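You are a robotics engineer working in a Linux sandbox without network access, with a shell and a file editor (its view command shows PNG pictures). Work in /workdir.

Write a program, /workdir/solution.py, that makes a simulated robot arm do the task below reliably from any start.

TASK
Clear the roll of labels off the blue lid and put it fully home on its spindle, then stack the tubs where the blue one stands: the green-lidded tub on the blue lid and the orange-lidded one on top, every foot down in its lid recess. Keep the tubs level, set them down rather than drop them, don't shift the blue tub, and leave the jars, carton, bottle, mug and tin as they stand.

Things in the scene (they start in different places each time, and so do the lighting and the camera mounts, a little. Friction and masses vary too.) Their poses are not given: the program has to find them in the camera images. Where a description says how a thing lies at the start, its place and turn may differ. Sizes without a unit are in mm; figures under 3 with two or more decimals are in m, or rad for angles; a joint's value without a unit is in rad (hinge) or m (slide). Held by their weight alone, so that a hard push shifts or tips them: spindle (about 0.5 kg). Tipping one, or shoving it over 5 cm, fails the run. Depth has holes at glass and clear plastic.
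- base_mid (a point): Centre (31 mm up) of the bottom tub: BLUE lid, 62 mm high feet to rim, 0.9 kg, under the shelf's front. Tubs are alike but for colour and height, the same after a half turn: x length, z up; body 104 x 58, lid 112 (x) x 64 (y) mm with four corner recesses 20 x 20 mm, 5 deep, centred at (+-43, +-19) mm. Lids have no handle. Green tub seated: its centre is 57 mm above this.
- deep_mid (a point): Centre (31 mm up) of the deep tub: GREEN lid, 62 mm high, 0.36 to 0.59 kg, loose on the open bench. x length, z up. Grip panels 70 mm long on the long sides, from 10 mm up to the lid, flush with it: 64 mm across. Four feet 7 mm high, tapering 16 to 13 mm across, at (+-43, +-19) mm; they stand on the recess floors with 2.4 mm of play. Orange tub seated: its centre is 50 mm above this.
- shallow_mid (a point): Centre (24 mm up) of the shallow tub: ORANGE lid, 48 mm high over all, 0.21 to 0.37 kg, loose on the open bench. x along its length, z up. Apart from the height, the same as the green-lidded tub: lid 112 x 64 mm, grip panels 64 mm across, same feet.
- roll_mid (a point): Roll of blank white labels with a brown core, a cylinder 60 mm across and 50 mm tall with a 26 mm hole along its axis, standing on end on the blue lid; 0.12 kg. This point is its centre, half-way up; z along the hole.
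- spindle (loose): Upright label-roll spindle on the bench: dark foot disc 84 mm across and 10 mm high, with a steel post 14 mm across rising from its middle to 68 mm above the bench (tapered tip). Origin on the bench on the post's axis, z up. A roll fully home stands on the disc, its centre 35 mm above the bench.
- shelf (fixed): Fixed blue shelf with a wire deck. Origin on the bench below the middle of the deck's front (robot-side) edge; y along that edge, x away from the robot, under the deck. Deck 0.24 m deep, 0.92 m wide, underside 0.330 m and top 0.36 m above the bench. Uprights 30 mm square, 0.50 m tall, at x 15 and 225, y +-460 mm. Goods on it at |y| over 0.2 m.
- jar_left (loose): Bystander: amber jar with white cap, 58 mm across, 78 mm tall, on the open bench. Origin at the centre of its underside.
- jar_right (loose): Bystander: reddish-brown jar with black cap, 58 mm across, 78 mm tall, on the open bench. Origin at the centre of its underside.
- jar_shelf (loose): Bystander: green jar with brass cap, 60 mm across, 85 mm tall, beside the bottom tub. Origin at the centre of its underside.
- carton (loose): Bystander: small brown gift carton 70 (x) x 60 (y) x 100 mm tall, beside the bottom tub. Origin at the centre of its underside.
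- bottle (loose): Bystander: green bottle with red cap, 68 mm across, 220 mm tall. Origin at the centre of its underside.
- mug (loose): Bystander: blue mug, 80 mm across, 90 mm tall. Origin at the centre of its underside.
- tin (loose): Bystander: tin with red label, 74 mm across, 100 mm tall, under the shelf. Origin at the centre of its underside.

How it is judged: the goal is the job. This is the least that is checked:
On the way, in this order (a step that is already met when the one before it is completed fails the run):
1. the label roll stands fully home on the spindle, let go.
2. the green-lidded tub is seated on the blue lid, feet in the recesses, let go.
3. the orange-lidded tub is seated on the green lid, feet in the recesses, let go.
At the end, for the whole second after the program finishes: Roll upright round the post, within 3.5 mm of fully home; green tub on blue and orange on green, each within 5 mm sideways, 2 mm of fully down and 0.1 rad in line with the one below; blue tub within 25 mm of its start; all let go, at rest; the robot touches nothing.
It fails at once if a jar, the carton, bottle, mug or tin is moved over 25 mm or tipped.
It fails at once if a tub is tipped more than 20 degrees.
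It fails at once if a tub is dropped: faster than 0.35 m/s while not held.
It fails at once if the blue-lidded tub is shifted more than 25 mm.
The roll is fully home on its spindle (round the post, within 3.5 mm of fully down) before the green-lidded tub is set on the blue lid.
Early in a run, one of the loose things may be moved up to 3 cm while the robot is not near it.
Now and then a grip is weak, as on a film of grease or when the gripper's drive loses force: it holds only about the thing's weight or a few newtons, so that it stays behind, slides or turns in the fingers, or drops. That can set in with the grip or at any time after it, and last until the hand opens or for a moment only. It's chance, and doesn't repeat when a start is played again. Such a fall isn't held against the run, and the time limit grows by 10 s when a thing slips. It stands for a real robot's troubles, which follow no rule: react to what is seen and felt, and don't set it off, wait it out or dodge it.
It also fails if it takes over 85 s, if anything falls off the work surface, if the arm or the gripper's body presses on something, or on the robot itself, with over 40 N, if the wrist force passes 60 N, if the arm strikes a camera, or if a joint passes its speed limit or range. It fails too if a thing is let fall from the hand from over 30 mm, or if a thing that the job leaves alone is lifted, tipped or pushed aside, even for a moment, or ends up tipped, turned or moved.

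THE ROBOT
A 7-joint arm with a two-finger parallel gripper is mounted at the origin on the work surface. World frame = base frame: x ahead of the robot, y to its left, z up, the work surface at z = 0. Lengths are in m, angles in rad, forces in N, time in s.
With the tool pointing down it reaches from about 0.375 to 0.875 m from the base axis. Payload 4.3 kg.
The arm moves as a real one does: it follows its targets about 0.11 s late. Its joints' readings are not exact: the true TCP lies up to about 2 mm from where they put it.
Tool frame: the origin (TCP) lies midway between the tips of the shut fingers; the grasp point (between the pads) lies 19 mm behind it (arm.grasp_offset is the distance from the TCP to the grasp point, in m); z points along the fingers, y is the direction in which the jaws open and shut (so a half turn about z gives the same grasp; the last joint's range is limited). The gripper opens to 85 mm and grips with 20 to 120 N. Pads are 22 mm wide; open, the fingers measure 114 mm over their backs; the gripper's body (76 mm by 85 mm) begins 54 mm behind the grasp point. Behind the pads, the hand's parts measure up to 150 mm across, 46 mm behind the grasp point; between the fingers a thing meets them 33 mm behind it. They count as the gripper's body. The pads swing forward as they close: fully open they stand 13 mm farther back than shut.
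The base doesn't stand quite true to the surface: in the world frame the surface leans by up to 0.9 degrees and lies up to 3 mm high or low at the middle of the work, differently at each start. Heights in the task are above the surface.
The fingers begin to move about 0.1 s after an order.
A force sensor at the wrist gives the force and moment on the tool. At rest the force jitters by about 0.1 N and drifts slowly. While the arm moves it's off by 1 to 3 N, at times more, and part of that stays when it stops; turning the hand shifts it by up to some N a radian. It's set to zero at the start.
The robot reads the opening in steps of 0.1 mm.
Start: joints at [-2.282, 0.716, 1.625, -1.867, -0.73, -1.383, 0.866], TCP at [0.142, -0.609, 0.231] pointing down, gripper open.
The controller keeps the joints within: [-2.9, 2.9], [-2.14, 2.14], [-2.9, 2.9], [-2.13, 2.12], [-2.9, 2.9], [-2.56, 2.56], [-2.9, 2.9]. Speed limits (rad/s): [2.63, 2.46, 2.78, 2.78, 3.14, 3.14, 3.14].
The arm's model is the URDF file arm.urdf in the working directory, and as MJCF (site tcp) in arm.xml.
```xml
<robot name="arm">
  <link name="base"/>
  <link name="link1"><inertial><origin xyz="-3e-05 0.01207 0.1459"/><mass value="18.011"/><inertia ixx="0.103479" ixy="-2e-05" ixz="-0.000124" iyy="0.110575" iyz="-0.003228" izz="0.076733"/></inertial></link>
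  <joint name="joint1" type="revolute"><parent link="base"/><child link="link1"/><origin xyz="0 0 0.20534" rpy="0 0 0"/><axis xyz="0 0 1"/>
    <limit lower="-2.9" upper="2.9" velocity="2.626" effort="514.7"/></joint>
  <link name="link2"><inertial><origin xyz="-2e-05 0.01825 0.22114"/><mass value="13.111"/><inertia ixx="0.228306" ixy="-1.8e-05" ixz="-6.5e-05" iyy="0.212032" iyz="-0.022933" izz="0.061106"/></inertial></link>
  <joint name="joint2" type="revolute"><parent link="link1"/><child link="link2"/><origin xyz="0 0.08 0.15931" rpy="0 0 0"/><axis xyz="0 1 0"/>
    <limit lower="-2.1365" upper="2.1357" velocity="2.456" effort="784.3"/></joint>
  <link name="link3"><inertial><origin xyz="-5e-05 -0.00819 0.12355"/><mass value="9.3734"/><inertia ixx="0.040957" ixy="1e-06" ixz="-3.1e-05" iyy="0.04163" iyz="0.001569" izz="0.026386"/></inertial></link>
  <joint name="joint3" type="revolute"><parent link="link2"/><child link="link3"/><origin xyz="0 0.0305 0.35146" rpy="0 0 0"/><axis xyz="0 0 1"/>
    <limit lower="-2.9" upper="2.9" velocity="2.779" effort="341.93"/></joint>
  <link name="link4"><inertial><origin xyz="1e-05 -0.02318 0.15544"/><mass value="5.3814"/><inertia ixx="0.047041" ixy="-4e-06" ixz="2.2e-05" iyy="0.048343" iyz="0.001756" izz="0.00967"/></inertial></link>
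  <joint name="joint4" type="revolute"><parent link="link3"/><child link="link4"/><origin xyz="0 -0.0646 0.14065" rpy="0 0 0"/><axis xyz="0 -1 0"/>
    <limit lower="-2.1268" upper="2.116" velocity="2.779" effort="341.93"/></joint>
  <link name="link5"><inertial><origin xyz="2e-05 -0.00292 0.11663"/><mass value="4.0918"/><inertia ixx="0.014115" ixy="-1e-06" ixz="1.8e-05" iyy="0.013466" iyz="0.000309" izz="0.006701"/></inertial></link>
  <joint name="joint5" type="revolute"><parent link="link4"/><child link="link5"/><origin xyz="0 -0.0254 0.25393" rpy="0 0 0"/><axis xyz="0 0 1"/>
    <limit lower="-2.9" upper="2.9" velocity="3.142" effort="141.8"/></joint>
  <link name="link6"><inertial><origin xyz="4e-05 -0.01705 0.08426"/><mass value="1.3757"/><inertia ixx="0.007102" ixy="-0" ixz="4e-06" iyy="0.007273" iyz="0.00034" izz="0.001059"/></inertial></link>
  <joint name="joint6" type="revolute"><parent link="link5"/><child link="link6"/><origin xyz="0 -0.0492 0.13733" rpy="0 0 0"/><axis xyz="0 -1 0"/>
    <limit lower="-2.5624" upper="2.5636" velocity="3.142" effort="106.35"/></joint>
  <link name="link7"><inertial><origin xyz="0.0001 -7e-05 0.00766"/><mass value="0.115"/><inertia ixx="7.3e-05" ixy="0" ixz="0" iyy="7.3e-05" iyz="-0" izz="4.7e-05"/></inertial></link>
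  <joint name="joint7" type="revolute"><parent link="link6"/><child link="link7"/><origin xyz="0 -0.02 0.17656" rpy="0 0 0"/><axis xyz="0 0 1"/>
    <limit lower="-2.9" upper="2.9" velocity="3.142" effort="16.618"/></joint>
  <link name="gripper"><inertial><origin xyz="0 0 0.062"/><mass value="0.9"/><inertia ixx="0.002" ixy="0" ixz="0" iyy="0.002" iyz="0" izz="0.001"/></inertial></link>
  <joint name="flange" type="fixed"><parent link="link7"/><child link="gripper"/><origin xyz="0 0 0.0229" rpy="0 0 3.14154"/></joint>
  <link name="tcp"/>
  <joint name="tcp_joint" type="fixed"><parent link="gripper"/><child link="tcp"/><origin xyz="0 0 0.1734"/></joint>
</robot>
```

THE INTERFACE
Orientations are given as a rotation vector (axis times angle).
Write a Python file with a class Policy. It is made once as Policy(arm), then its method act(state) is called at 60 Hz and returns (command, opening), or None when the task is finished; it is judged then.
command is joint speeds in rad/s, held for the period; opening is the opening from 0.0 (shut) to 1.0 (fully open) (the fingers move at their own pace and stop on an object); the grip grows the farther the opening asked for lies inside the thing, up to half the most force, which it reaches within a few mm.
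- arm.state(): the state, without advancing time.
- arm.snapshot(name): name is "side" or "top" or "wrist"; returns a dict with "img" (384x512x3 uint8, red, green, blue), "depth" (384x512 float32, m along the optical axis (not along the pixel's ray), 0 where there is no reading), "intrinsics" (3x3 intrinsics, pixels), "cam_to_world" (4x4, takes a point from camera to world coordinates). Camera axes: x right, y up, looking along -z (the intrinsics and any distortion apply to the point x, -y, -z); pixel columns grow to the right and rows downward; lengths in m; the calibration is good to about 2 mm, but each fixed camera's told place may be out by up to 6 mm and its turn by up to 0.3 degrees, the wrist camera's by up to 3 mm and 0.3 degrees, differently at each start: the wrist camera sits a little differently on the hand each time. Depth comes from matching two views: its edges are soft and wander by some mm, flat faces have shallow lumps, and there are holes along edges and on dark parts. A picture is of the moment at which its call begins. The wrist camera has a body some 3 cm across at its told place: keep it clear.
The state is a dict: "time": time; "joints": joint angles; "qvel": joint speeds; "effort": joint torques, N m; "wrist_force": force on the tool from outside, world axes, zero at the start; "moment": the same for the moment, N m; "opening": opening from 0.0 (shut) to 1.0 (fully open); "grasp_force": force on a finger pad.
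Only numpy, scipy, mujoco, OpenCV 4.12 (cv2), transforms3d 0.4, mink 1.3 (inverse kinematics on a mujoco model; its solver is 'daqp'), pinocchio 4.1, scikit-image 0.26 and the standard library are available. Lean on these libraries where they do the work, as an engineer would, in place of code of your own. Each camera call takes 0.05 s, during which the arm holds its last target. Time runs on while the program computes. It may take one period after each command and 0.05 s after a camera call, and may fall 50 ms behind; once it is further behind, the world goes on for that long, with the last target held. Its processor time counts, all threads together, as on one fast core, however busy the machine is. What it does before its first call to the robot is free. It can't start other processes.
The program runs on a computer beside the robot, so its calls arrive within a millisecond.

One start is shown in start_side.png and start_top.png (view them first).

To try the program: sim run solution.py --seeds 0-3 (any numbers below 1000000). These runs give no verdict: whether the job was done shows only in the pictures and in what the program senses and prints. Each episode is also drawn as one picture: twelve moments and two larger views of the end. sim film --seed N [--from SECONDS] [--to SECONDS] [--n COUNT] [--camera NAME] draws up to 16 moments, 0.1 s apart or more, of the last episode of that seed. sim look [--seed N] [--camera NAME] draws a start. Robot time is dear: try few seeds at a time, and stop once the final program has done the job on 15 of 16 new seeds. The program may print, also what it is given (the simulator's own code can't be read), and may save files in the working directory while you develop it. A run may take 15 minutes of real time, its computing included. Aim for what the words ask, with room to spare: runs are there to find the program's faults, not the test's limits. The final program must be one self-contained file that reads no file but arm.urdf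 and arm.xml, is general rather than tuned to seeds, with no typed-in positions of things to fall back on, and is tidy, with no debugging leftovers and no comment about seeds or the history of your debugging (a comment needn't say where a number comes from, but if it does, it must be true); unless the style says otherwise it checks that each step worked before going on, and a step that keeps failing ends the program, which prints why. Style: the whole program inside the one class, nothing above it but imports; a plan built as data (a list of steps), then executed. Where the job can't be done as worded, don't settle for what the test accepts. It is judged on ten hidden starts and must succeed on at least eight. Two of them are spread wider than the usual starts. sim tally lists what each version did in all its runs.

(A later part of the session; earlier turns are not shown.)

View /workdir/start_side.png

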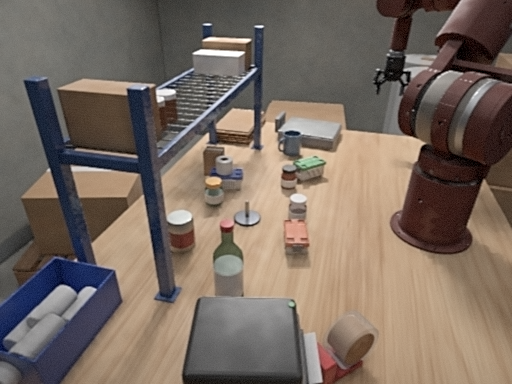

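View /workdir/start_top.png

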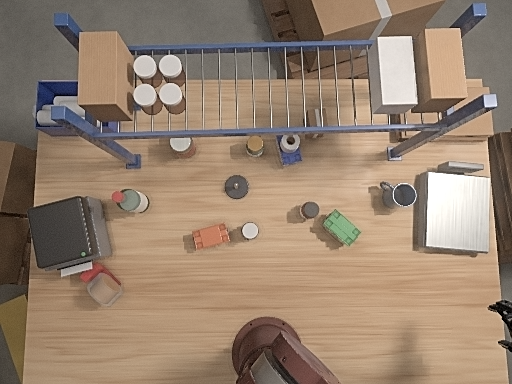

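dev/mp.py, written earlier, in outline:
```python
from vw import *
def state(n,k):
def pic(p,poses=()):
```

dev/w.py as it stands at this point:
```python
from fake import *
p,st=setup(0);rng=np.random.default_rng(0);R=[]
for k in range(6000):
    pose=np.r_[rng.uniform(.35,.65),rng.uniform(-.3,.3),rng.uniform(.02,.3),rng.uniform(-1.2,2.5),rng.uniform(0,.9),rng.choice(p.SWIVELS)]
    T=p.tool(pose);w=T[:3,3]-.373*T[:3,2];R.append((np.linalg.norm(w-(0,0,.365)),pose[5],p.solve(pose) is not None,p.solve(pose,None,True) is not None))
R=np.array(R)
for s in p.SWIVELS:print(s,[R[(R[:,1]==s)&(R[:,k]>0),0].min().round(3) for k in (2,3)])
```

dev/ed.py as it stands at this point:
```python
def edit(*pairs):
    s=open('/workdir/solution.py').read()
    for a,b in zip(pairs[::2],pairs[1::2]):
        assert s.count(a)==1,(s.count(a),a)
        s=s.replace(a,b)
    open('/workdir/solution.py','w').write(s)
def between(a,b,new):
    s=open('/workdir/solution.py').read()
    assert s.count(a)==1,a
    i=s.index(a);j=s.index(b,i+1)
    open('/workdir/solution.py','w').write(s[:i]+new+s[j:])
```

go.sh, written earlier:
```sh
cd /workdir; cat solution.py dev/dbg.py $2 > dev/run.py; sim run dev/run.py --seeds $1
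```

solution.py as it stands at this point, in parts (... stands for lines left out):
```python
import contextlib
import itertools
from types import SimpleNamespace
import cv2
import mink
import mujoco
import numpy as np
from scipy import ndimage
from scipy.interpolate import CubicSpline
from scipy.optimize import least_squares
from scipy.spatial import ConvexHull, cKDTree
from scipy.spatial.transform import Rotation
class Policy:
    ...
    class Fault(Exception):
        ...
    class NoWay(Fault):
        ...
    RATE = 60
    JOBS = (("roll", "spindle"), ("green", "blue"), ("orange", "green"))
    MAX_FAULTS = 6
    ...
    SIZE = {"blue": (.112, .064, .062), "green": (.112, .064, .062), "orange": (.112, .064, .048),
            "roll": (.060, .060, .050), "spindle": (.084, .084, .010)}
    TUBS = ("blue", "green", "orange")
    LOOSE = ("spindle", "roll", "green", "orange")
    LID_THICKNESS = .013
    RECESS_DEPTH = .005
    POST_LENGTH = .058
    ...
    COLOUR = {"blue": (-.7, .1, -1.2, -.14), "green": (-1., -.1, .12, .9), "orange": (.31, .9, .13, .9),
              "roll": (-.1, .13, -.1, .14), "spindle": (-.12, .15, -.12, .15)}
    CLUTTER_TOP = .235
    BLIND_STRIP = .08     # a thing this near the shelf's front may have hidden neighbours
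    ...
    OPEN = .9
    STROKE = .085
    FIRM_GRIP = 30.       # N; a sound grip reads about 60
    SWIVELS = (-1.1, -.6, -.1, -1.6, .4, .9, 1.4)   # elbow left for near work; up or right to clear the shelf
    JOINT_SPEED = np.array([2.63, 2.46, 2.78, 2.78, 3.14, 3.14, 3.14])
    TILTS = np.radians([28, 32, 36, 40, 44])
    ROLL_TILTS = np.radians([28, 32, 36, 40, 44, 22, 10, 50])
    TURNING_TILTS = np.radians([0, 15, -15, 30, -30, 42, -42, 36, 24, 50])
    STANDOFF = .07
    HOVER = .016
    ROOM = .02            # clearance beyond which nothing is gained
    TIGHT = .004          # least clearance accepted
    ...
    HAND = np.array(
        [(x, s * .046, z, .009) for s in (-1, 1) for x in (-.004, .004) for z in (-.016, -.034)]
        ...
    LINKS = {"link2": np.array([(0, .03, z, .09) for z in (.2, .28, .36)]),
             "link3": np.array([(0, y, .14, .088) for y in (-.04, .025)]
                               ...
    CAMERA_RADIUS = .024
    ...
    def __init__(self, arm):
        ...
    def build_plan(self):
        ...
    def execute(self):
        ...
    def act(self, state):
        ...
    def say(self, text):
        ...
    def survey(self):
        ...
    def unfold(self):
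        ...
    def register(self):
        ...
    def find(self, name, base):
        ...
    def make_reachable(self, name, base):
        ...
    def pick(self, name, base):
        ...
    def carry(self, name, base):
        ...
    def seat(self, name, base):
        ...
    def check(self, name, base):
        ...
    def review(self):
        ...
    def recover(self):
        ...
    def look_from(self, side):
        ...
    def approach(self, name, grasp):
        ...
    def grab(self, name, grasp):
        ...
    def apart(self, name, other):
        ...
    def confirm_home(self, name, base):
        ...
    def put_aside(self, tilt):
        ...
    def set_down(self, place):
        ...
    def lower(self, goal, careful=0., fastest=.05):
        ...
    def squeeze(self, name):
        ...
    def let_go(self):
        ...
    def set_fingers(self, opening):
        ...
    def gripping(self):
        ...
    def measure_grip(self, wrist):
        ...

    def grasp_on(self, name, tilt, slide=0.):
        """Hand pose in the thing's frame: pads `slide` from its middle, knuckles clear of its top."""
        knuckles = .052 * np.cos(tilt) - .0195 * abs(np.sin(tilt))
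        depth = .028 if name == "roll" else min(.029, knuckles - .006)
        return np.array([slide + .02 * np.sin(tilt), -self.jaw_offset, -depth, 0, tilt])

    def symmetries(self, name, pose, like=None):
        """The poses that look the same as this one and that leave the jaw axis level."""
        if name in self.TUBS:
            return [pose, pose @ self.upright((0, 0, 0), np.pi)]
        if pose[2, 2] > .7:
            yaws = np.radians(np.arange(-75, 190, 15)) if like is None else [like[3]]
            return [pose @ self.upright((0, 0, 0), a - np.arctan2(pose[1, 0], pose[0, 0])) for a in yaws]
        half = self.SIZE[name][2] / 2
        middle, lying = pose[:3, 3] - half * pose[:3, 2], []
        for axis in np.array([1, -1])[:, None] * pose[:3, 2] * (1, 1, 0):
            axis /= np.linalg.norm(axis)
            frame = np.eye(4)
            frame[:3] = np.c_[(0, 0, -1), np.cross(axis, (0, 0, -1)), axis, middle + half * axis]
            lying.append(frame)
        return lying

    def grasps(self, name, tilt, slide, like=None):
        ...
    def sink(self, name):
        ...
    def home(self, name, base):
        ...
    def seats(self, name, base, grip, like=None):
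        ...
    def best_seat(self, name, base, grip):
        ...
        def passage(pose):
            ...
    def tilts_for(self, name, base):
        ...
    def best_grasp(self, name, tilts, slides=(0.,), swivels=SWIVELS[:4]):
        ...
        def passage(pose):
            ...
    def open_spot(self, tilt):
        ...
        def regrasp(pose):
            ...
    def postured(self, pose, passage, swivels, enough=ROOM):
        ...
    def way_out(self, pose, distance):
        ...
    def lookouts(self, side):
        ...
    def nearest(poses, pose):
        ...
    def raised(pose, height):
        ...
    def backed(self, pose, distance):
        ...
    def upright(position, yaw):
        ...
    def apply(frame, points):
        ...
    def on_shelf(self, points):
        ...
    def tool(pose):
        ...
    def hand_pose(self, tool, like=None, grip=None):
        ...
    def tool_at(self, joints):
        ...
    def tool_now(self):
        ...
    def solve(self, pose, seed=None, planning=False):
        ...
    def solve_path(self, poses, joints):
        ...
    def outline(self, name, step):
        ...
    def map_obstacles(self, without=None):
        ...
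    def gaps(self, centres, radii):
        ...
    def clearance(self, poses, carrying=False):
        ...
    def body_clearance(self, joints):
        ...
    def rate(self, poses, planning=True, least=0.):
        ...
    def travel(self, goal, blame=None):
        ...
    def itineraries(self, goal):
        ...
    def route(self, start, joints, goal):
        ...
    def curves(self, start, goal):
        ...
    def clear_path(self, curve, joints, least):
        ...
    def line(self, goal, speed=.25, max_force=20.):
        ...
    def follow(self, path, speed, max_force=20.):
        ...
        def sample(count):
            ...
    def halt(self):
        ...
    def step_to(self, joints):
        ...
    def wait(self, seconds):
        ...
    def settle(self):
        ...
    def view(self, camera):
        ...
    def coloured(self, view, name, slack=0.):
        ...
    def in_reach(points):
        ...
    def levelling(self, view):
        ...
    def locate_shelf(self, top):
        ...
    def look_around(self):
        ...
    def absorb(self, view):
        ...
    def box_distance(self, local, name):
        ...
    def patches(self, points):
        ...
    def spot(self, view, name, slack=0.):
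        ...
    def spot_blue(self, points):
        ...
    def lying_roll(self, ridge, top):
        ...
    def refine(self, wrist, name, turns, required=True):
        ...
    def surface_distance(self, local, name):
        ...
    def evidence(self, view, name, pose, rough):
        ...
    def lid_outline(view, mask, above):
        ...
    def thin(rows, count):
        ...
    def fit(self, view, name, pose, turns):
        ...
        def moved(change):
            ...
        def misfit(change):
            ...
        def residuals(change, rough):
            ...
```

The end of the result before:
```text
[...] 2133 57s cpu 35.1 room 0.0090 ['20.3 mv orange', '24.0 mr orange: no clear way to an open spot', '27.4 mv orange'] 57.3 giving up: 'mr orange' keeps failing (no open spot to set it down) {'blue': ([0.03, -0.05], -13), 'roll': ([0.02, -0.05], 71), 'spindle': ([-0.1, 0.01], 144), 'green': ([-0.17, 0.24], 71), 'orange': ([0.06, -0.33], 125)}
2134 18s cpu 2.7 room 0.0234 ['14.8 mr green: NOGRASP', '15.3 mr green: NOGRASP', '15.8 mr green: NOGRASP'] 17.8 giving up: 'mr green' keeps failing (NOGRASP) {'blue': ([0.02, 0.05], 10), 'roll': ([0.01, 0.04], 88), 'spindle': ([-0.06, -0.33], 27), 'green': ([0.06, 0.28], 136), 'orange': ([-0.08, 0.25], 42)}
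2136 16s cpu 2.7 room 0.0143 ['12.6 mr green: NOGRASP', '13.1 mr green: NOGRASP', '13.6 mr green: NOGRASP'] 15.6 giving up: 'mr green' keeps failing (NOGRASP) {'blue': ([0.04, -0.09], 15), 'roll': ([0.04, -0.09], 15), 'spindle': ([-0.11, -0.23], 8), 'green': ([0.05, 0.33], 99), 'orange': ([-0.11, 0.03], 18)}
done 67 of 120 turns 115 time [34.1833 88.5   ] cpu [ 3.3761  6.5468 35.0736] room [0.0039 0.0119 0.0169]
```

```bash
cd /workdir; bash dev/go.sh 105 2>&1 | cut -c1-170;  bash dev/go.sh 226 2>&1 | cut -c1-170
```

```text
seed 105: ran (40.84 s, 2.48 s of it while the program computed)
  peaks (forces smoothed over 0.04 s; joint_speed as a share of its limit): {'wrist_N': 18.12, 'joint_speed': 0.71}
  printed:
    log 17
      2.6 s     grasp roll [0.607 0.007 0.084] [  0.  28. -63.] slide 0.0 room 0.0200
      2.6 s     grasp roll [0.607 0.007 0.084] [  0.  28. -63.] slide 0.0 room 0.0200
      4.4 s     fit#7 roll [595.1   7.3 111.8] yaw 163.1 up [0.006 0.002] moved [-3.3  0.3 -0.4]
      4.4 s     fit#7 blue [591.2   8.5  62. ] yaw -8.2 up [0. 0.] moved [-3.9  2.  -3.7]
      6.9 s     fit#8 roll [593.1  11.5 128.4] yaw 0.1 up [ 0.009 -0.001] moved [-1.1  4.5  1.7]
      8.3 s     fit#9 roll [465.8  70.4 155.1] yaw 45.1 up [-0.008 -0.001] moved [-0.1 -0.1 -0. ]
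      8.3 s     fit#9 spindle [458.1  68.9   9.8] yaw 139.4 up [0. 0.] moved [ 0.5  0.5 -0.8]
     13.6 s     lower short 0.4 err [0.4 0.3 0.3] F [ 0.1 -6.5 12.2]
     14.5 s     fit#10 roll [458.4  68.2  60. ] yaw 45.0 up [-0.004 -0.004] moved [-0.  -1.  -0.1]
     14.5 s  roll on spindle: 0.8 mm aside, 0.2 mm up, turned 0.000 rad, leaning 0.005 rad
     14.5 s     grasp green [0.516 0.253 0.034] [70. 28. -6.] slide 0.0 room 0.0166
     14.5 s     grasp green [0.516 0.253 0.034] [70. 28. -6.] slide 0.0 room 0.0166
     16.0 s     fit#13 green [505.7 242.3  62.7] yaw 70.7 up [-0.003  0.004] moved [-0.2 -2.4 -0.7]
     18.5 s     fit#14 green [509.4 241.6  81.4] yaw 70.8 up [-0.007  0.004] moved [ 1.5 -0.7  1.2]
     21.1 s     fit#15 green [590.   12.2 159.6] yaw -7.9 up [-0.005 -0.002] moved [-0.1  0.2  0.2]
     21.1 s     fit#15 blue [591.9   8.4  62.1] yaw -8.2 up [0. 0.] moved [ 0.7 -0.   0.2]
     24.1 s     lower short 0.1 err [0.3 0.4 0. ] F [-3.1 -2.1  9.6]
     25.0 s     fit#16 green [592.1   8.5 119. ] yaw -8.0 up [0.006 0.   ] moved [-0.1 -0.4 -0.2]
     25.0 s  green on blue: 0.2 mm aside, -0.1 mm up, turned 0.002 rad, leaning 0.006 rad
     27.1 s     grasp orange [ 0.606 -0.329  0.026] [-28.  40. -34.] slide 0.0 room 0.0059
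     27.1 s     grasp orange [ 0.61  -0.322  0.028] [152. -42. -34.] slide 0 room 0.0138
     27.1 s  moving the orange to an open spot first
     27.1 s  make_reachable orange: no clear way there
     28.4 s     grasp orange [ 0.605 -0.33   0.026] [-29.  40. -34.] slide 0.0 room 0.0055
     28.4 s     grasp orange [ 0.593 -0.315  0.028] [151. -42. -63.] slide 0.018 room 0.0094
     28.4 s     grasp orange [ 0.605 -0.33   0.026] [-29.  40. -34.] slide 0.0 room 0.0055
     30.2 s     fit#25 orange [ 590.2 -319.3   45.2] yaw 149.7 up [0.016 0.001] moved [ 1.  -2.2 -0.6]
     32.8 s     fit#26 orange [ 587.7 -318.9   59.2] yaw -30.1 up [ 0.016 -0.008] moved [-2.1 -1.1  0.5]
     35.3 s     fit#27 orange [579.7   7.7 197.5] yaw -8.3 up [ 0.011 -0.   ] moved [ 0.2  0.7 -0.1]
     35.3 s     fit#27 green [591.9   8.3 118.5] yaw -8.0 up [0.006 0.   ] moved [-0.2 -0.2 -0.5]
     38.3 s     lower short 0.3 err [0.4 0.3 0.2] F [-0.1 -3.4  2.8]
     39.2 s     fit#28 orange [592.5   7.8 161.8] yaw -8.3 up [0.009 0.005] moved [-0.1 -0.7  0.2]
     39.2 s  orange on green: 0.6 mm aside, 0.3 mm up, turned 0.004 rad, leaning 0.006 rad
     39.5 s  green on blue: 0.1 mm aside, -0.6 mm up, turned 0.002 rad, leaning 0.006 rad
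     39.5 s  done
seed 105 drawn, picture: /workdir/pics/film_60_105.png
1 run
seed 226: ran (21.53 s, 2.42 s of it while the program computed)
  peaks (forces smoothed over 0.04 s; joint_speed as a share of its limit): {'wrist_N': 1.6, 'joint_speed': 0.71}
  printed:
    log 18
      3.8 s  make_reachable roll: no room for the hand at the spindle
      6.8 s  make_reachable roll: no room for the hand at the spindle
      9.9 s  make_reachable roll: no room for the hand at the spindle
     13.1 s  make_reachable roll: no room for the hand at the spindle
     16.2 s  make_reachable roll: no room for the hand at the spindle
     19.3 s  make_reachable roll: no room for the hand at the spindle
     20.2 s  giving up: 'make_reachable roll' keeps failing (no room for the hand at the spindle)
seed 226 drawn, picture: /workdir/pics/film_61_226.png
1 run
```

```bash
cd /workdir/dev; cat > w.py <<'E'
from mp import *
np.set_printoptions(precision=3,suppress=True)
S,L=load(18);print([(round(s[0],1),s[1]) for s in S])
p=state(18,-1);p.goods_front=.032;p.pose[5]=p.joints[2];print({k:desc(T) for k,T in p.things.items()},p.pose,desc(p.shelf))
p.map_obstacles(without='roll');G=[]
for t in (28,36,44,50):
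  grip=np.linalg.inv(p.tool(p.grasp_on('roll',np.radians(t))))
  for g in p.seats('roll','spindle',grip)[4:11]:
      gp=p.gaps(p.apply(p.tool(g),p.hand[:,:3]),p.hand[:,3])
      print('  ',t,g[:3],np.degrees(g[3]).round(),'hand',gp.min().round(4),gp.argmin(),np.array([p.rate([np.r_[g[:5],s],p.raised(np.r_[g[:5],s],.074)]) for s in p.SWIVELS]))
W=[s[2]['img'][...,::-1] for s in S if s[1]=='wrist'][1:5]
cv2.imwrite('pics/a.png',np.vstack([np.hstack([pic(p),np.zeros((560,576,3),np.uint8)]),np.hstack([W[0],W[2],W[3]])]))
E
python w.py
```

View /workdir/pics/a.png

```text
[(0.0, 'top'), (0.0, 'wrist'), (0.0, 'top'), (2.6, 'wrist'), (2.6, 'wrist'), (2.6, 'top'), (2.6, 'wrist'), (3.8, 'top'), (3.8, 'wrist'), (4.8, 'top'), (4.8, 'wrist'), (5.8, 'top'), (5.8, 'wrist'), (6.8, 'top'), (6.8, 'wrist'), (7.8, 'top'), (7.8, 'wrist'), (8.9, 'top'), (8.9, 'wrist'), (9.9, 'top'), (9.9, 'wrist'), (10.9, 'top'), (10.9, 'wrist'), (12.0, 'top'), (12.0, 'wrist'), (13.1, 'top'), (13.1, 'wrist'), (14.1, 'top'), (14.1, 'wrist'), (15.2, 'top'), (15.2, 'wrist'), (16.2, 'top'), (16.2, 'wrist'), (17.2, 'top'), (17.2, 'wrist'), (18.2, 'top'), (18.2, 'wrist'), (19.3, 'top'), (19.3, 'wrist')]
{'blue': '[591.625 -32.86   63.418] yaw 18.11 up [0. 0.]', 'roll': '[602.546 -40.171 111.67 ] yaw 4.46 up [0. 0.]', 'green': '[ 338.149 -405.176   62.91 ] yaw 55.60 up [0. 0.]', 'orange': '[478.44   79.479  48.926] yaw 78.32 up [0. 0.]', 'spindle': '[603.327 252.058  10.58 ] yaw 130.62 up [0. 0.]'} [ 0.366  0.147  0.27   0.516  0.35  -1.1  ] [539.833  24.641   0.   ] yaw 18.11 up [0. 0.]
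   28 [0.612 0.25  0.033] -15.0 hand -0.0015 24 [-1. -1. -1. -1. -1. -1. -1.]
   28 [0.613 0.252 0.033] 0.0 hand -0.0015 24 [-0.063 -1.    -1.    -0.063 -1.    -1.    -1.   ]
   28 [0.612 0.254 0.033] 15.0 hand -0.0015 24 [-0.063 -1.    -1.    -0.063 -1.    -1.    -1.   ]
   28 [0.611 0.257 0.033] 30.0 hand -0.0015 24 [-0.06  -0.059 -1.    -0.063 -1.    -1.    -1.   ]
   28 [0.61  0.259 0.033] 45.0 hand -0.0015 24 [-0.04 -0.04 -1.   -0.04 -1.   -1.   -1.  ]
   28 [0.608 0.26  0.033] 60.0 hand -0.0015 24 [-0.041 -0.041 -0.04  -0.051 -1.    -1.    -1.   ]
   28 [0.606 0.261 0.033] 75.0 hand -0.0015 24 [-0.043 -0.042 -0.041 -0.061 -0.041 -1.    -1.   ]
   36 [0.615 0.249 0.033] -15.0 hand 0.0211 24 [-1. -1. -1. -1. -1. -1. -1.]
   36 [0.615 0.252 0.033] 0.0 hand 0.0237 6 [-0.05  -1.    -1.    -0.058 -1.    -1.    -1.   ]
   36 [0.615 0.255 0.033] 15.0 hand 0.0238 2 [-0.035 -1.    -1.    -0.04  -1.    -1.    -1.   ]
   36 [0.614 0.258 0.033] 30.0 hand 0.0238 6 [-0.033 -0.036 -1.    -0.035 -1.    -1.    -1.   ]
   36 [0.612 0.26  0.033] 45.0 hand 0.0229 24 [-0.045 -0.046 -0.047 -0.042 -1.    -1.    -1.   ]
   36 [0.609 0.262 0.033] 60.0 hand 0.0207 24 [-0.063 -0.063 -0.063 -0.063 -1.    -1.    -1.   ]
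   36 [0.606 0.263 0.033] 75.0 hand 0.0207 24 [-0.063 -0.063 -0.063 -0.063 -0.063 -1.    -1.   ]
   44 [0.617 0.248 0.033] -15.0 hand 0.022 2 [-1. -1. -1. -1. -1. -1. -1.]
   44 [0.617 0.252 0.033] 0.0 hand 0.0218 6 [-0.032 -1.    -1.    -0.022 -1.    -1.    -1.   ]
   44 [0.617 0.256 0.033] 15.0 hand 0.022 2 [-0.018 -0.01  -1.    -0.02  -1.    -1.    -1.   ]
   44 [0.615 0.259 0.033] 30.0 hand 0.0219 6 [-0.023 -0.021 -1.    -0.02  -1.    -1.    -1.   ]
   44 [0.613 0.262 0.033] 45.0 hand 0.0163 25 [-0.048 -0.049 -0.043 -0.038 -1.    -1.    -1.   ]
   44 [0.61  0.264 0.033] 60.0 hand 0.0128 25 [-0.063 -0.063 -0.063 -0.06  -1.    -1.    -1.   ]
   44 [0.607 0.265 0.033] 75.0 hand 0.022 25 [-0.063 -0.063 -0.063 -0.067 -0.063 -1.    -1.   ]
   50 [0.618 0.248 0.033] -15.0 hand 0.0205 2 [-1. -1. -1. -1. -1. -1. -1.]
   50 [0.619 0.252 0.033] 0.0 hand 0.0203 6 [-0.017 -1.    -1.    -0.007 -1.    -1.    -1.   ]
   50 [0.618 0.256 0.033] 15.0 hand 0.0205 2 [ 0.001 -1.    -1.     0.004 -1.    -1.    -1.   ]
   50 [0.617 0.26  0.033] 30.0 hand 0.0203 6 [-0.008  0.002 -1.    -1.    -1.    -1.    -1.   ]
   50 [0.614 0.263 0.033] 45.0 hand 0.0016 25 [-0.021 -0.021 -0.01  -1.    -1.    -1.    -1.   ]
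   50 [0.611 0.265 0.033] 60.0 hand -0.0028 25 [-0.061 -0.05  -0.043 -0.055 -0.036 -1.    -1.   ]
   50 [0.607 0.267 0.033] 75.0 hand 0.0205 6 [-0.067 -0.061 -0.051 -0.063 -0.058 -1.    -1.   ]
```

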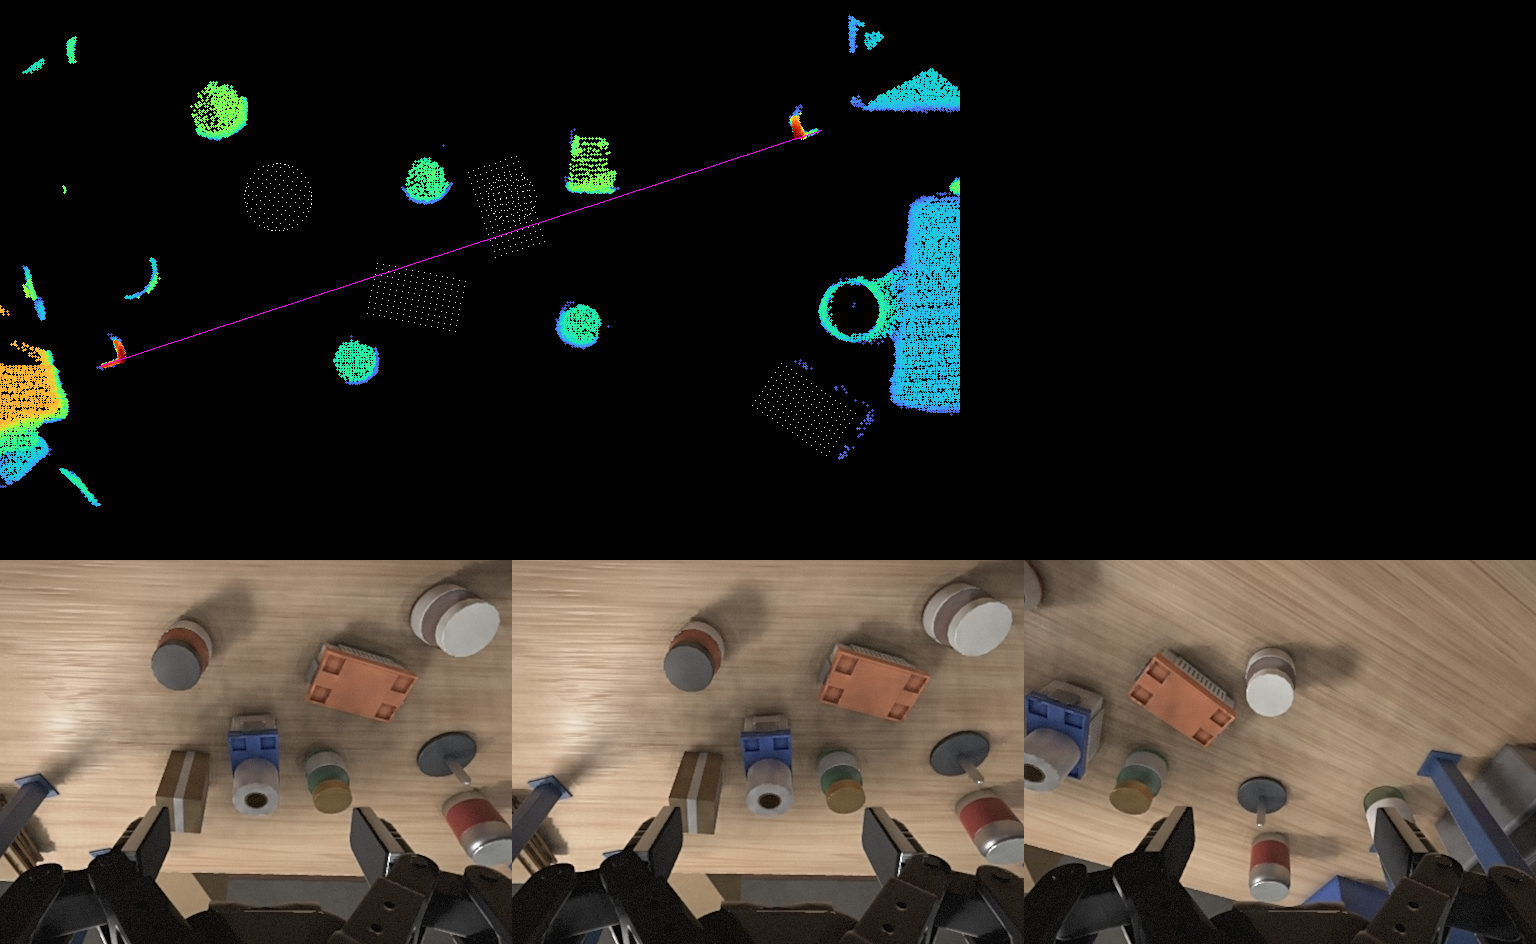

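```bash
cd /workdir/dev; python - <<'E'
from ed import *
between('''        knuckles = .052 * np.cos(tilt)''','    def symmetries','''        lean, fall = np.sin(tilt), np.cos(tilt)
        ahead = slide + .02 * lean
        if name in self.TUBS:
            knuckles = .052 * fall - .0195 * abs(lean)
            return np.array([ahead, -self.jaw_offset, -min(.029, knuckles - .006), 0, tilt])
        rim = (self.SIZE[name][0] / 2 + .02 * abs(lean)) * abs(lean) + .028 * fall
        back = max(0., rim - .047)
        return np.array([ahead - back * lean, -self.jaw_offset, back * fall - .028, 0, tilt])

''')
E
cat > w.py <<'E'
from mp import *
np.set_printoptions(precision=3,suppress=True)
p=state(18,-1);p.goods_front=.032;p.pose[5]=p.joints[2]
p.map_obstacles(without='roll');G=[]
def who(q):
    out={'hand':p.gaps(p.apply(p.tool_at(q),p.hand[:,:3]),p.hand[:,3]).min()}
    for l,s in p.LINKS.items():
        b=p.config.data.body(l);c=p.apply(np.linalg.inv(p.bench),s[:,:3]@b.xmat.reshape(3,3).T+b.xpos);g=p.gaps(c,s[:,3]);out[l+str(p.on_shelf(c[g.argmin()]).round(2))]=g.min()
    k=min(out,key=out.get);return k,round(out[k],3)
for t in (50,55,60):
  grip=np.linalg.inv(p.tool(p.grasp_on('roll',np.radians(t))))
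  for g in p.seats('roll','spindle',grip)[5:8]:
    for s in (-1.6,-1.1,-.6):
      g[5]=s;q=p.solve(g);q0=p.config.q.copy();q2=p.solve(p.raised(g,.074))
      print(t,np.degrees(g[3]).round(),s,q0,q is not None and who(q),q2 is not None and who(q2))
for i in range(32):
    p=make(i);s=p.arm.d['side'];p.arm.d['top']=s;v=p.view('top');h=v.points[...,2]
    over=cv2.dilate((v.valid&(h>.24)).astype(np.uint8),np.ones((5,5)))>0
    P=v.points[v.smooth&~over&(h>.19)];P=P[p.in_reach(P)];Lc=p.on_shelf(P);P=P[(np.abs(Lc[:,1])<.43)&(Lc[:,0]<.2)]
    C=p.clutter[(p.clutter[:,2]>.19)];C=C[np.abs(p.on_shelf(C)[:,1])<.43]
    print(i,len(P),len(P) and (np.median(P,0),np.ptp(P,axis=0),p.on_shelf(np.median(P,0))[:2]),len(C),len(C) and np.median(C,0))
E
python w.py
```

```text
50 0.0 -1.6 [ 1.297  1.96  -1.6   -1.85   2.414 -0.969  2.497] ('link5[-0.02  0.34  0.34]', np.float64(-0.002)) ('link5[-0.03  0.37  0.38]', np.float64(0.011))
50 0.0 -1.1 [ 1.22   1.422 -1.1   -1.885  2.567 -0.556  1.774] ('link5[-0.01  0.28  0.35]', np.float64(-0.013)) ('link5[-0.01  0.29  0.42]', np.float64(0.019))
50 0.0 -0.6 [ 1.108  1.027 -0.6   -1.721  1.51   0.027  2.491] False False
50 15.0 -1.6 [ 1.152  1.961 -1.6   -1.961  2.667 -1.298  2.066] ('link5[-0.03  0.25  0.35]', np.float64(0.008)) ('link5[-0.03  0.24  0.43]', np.float64(0.039))
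50 15.0 -1.1 [ 1.068  1.422 -1.1   -1.973  2.629 -0.946  1.427] ('link5[-0.03  0.18  0.35]', np.float64(0.006)) ('link5[-0.03  0.18  0.42]', np.float64(0.039))
50 15.0 -0.6 [ 0.741  1.048 -0.6   -2.08   2.827 -0.799  0.71 ] ('hand', np.float64(0.024)) ('hand', np.float64(0.044))
50 30.0 -1.6 [ 0.966  1.952 -1.6   -1.978  2.773 -1.634  1.752] ('link5[-0.03  0.19  0.35]', np.float64(0.005)) ('link5[-0.08  0.16  0.42]', np.float64(0.039))
50 30.0 -1.1 [ 0.889  1.431 -1.1   -1.959  2.536 -1.264  1.192] ('link5[-0.02  0.13  0.35]', np.float64(-0.004)) ('link5[-0.08  0.12  0.42]', np.float64(0.032))
50 30.0 -0.6 [ 0.582  1.059 -0.6   -2.025  2.493 -0.965  0.672] ('link5[-0.03  0.07  0.33]', np.float64(0.006)) ('link5[-0.03  0.06  0.39]', np.float64(0.021))
55 0.0 -1.6 [ 1.345  2.036 -1.6   -1.889  2.517 -0.919  2.504] ('link5[-0.04  0.34  0.32]', np.float64(0.022)) ('link5[-0.03  0.35  0.38]', np.float64(0.017))
55 0.0 -1.1 [ 1.253  1.48  -1.1   -1.949  2.804 -0.609  1.625] ('link5[-0.04  0.27  0.34]', np.float64(0.017)) ('link5[-0.04  0.26  0.41]', np.float64(0.043))
55 0.0 -0.6 [ 1.25   1.111 -0.6   -1.819  0.683  0.105  3.474] False False
55 15.0 -1.6 [ 1.185  2.05  -1.6   -2.018  2.812 -1.297  2.081] ('hand', np.float64(0.023)) ('link5[-0.06  0.27  0.4 ]', np.float64(0.048))
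55 15.0 -1.1 [ 1.088  1.494 -1.1   -2.035  2.803 -1.043  1.365] ('hand', np.float64(0.023)) ('link5[-0.06  0.17  0.4 ]', np.float64(0.051))
55 15.0 -0.6 [ 0.75   1.115 -0.6   -2.135  2.946 -0.975  0.654] False False
55 30.0 -1.6 [ 0.974  2.043 -1.6   -2.04   2.941 -1.677  1.784] False ('link3[-0.17  0.54  0.15]', np.float64(0.045))
55 30.0 -1.1 [ 0.885  1.504 -1.1   -2.016  2.682 -1.391  1.146] ('hand', np.float64(0.012)) ('link5[-0.05  0.08  0.39]', np.float64(0.038))
55 30.0 -0.6 [ 0.563  1.124 -0.6   -2.075  2.597 -1.141  0.586] ('hand', np.float64(0.012)) ('link5[-0.05  0.06  0.38]', np.float64(0.038))
60 0.0 -1.6 [ 1.394  2.12  -1.6   -1.915  2.611 -0.859  2.53 ] False ('link5[-0.06  0.36  0.36]', np.float64(0.035))
60 0.0 -1.1 [ 1.293  1.557 -1.1   -1.997  3.004 -0.661  1.54 ] False False
60 0.0 -0.6 [ 1.3    1.226 -0.6   -1.933  0.768  0.358  3.52 ] False False
60 15.0 -1.6 [ 1.223  2.152 -1.6   -2.061  2.954 -1.276  2.121] False ('hand', np.float64(0.042))
60 15.0 -1.1 [ 1.116  1.583 -1.1   -2.084  2.968 -1.135  1.348] False False
60 15.0 -0.6 [ 0.764  1.194 -0.6   -2.174  3.049 -1.145  0.638] False False
60 30.0 -1.6 [ 0.989  2.149 -1.6   -2.091  3.122 -1.698  1.847] False False
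60 30.0 -1.1 [ 0.887  1.591 -1.1   -2.061  2.832 -1.517  1.139] ('hand', np.float64(0.011)) ('hand', np.float64(0.042))
60 30.0 -0.6 [ 0.55   1.203 -0.6   -2.11   2.685 -1.319  0.535] False False
0 0 0 0 0
1 42 (array([0.562, 0.342, 0.21 ], dtype=float32), array([0.015, 0.015, 0.013], dtype=float32), array([-0.09 ,  0.347])) 35 [0.563 0.322 0.218]
2 12 (array([0.51 , 0.457, 0.218], dtype=float32), array([0.015, 0.006, 0.003], dtype=float32), array([-0.107,  0.427])) 10 [0.508 0.458 0.22 ]
3 0 0 0 0
4 0 0 0 0
5 81 (array([0.405, 0.395, 0.222], dtype=float32), array([0.019, 0.028, 0.012], dtype=float32), array([-0.189,  0.404])) 32 [0.41  0.383 0.218]
6 0 0 0 0
7 84 (array([0.467, 0.408, 0.218], dtype=float32), array([0.02 , 0.019, 0.015], dtype=float32), array([-0.183,  0.381])) 32 [0.468 0.386 0.218]
8 0 0 0 0
9 5 (array([ 0.672, -0.436,  0.22 ], dtype=float32), array([0.001, 0.002, 0.029], dtype=float32), array([ 0.008, -0.429])) 0 0
10 1 (array([ 0.647, -0.444,  0.203], dtype=float32), array([0., 0., 0.], dtype=float32), array([ 0.016, -0.428])) 0 0
11 91 (array([0.46 , 0.412, 0.224], dtype=float32), array([0.022, 0.022, 0.016], dtype=float32), array([-0.186,  0.402])) 24 [0.448 0.396 0.218]
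12 76 (array([0.452, 0.4  , 0.223], dtype=float32), array([0.015, 0.021, 0.016], dtype=float32), array([-0.186,  0.296])) 32 [0.462 0.397 0.221]
13 47 (array([0.592, 0.355, 0.211], dtype=float32), array([0.017, 0.02 , 0.013], dtype=float32), array([0.08 , 0.339])) 12 [0.602 0.332 0.214]
14 89 (array([0.46 , 0.44 , 0.223], dtype=float32), array([0.019, 0.023, 0.016], dtype=float32), array([-0.22 ,  0.425])) 28 [0.461 0.417 0.219]
15 98 (array([0.343, 0.394, 0.215], dtype=float32), array([0.02 , 0.023, 0.016], dtype=float32), array([-0.092,  0.416])) 32 [0.35  0.385 0.217]
16 96 (array([0.448, 0.493, 0.221], dtype=float32), array([0.019, 0.026, 0.014], dtype=float32), array([-0.181,  0.423])) 43 [0.453 0.478 0.219]
17 88 (array([0.5  , 0.451, 0.219], dtype=float32), array([0.018, 0.024, 0.015], dtype=float32), array([0.092, 0.421])) 0 0
18 72 (array([0.475, 0.419, 0.219], dtype=float32), array([0.016, 0.022, 0.014], dtype=float32), array([-0.154,  0.308])) 34 [0.483 0.406 0.221]
19 90 (array([0.444, 0.441, 0.21 ], dtype=float32), array([0.023, 0.02 , 0.012], dtype=float32), array([-0.133,  0.415])) 36 [0.449 0.426 0.22 ]
20 0 0 0 0
21 0 0 0 0
22 0 0 0 0
23 66 (array([0.53 , 0.414, 0.222], dtype=float32), array([0.018, 0.017, 0.014], dtype=float32), array([-0.151,  0.424])) 44 [0.539 0.399 0.218]
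24 0 0 0 0
25 37 (array([0.541, 0.485, 0.215], dtype=float32), array([0.02 , 0.012, 0.007], dtype=float32), array([-0.095,  0.425])) 26 [0.545 0.48  0.218]
26 93 (array([0.381, 0.413, 0.224], dtype=float32), array([0.022, 0.019, 0.013], dtype=float32), array([-0.074,  0.407])) 25 [0.385 0.39  0.221]
27 66 (array([0.521, 0.437, 0.218], dtype=float32), array([0.018, 0.019, 0.013], dtype=float32), array([0.121, 0.402])) 0 0
28 0 0 0 0
29 84 (array([0.492, 0.483, 0.22 ], dtype=float32), array([0.017, 0.021, 0.015], dtype=float32), array([-0.153,  0.41 ])) 27 [0.495 0.466 0.22 ]
30 25 (array([0.462, 0.425, 0.227], dtype=float32), array([0.012, 0.017, 0.012], dtype=float32), array([0.027, 0.387])) 0 0
31 58 (array([0.431, 0.417, 0.224], dtype=float32), array([0.013, 0.02 , 0.013], dtype=float32), array([-0.021,  0.391])) 40 [0.438 0.406 0.218]
```

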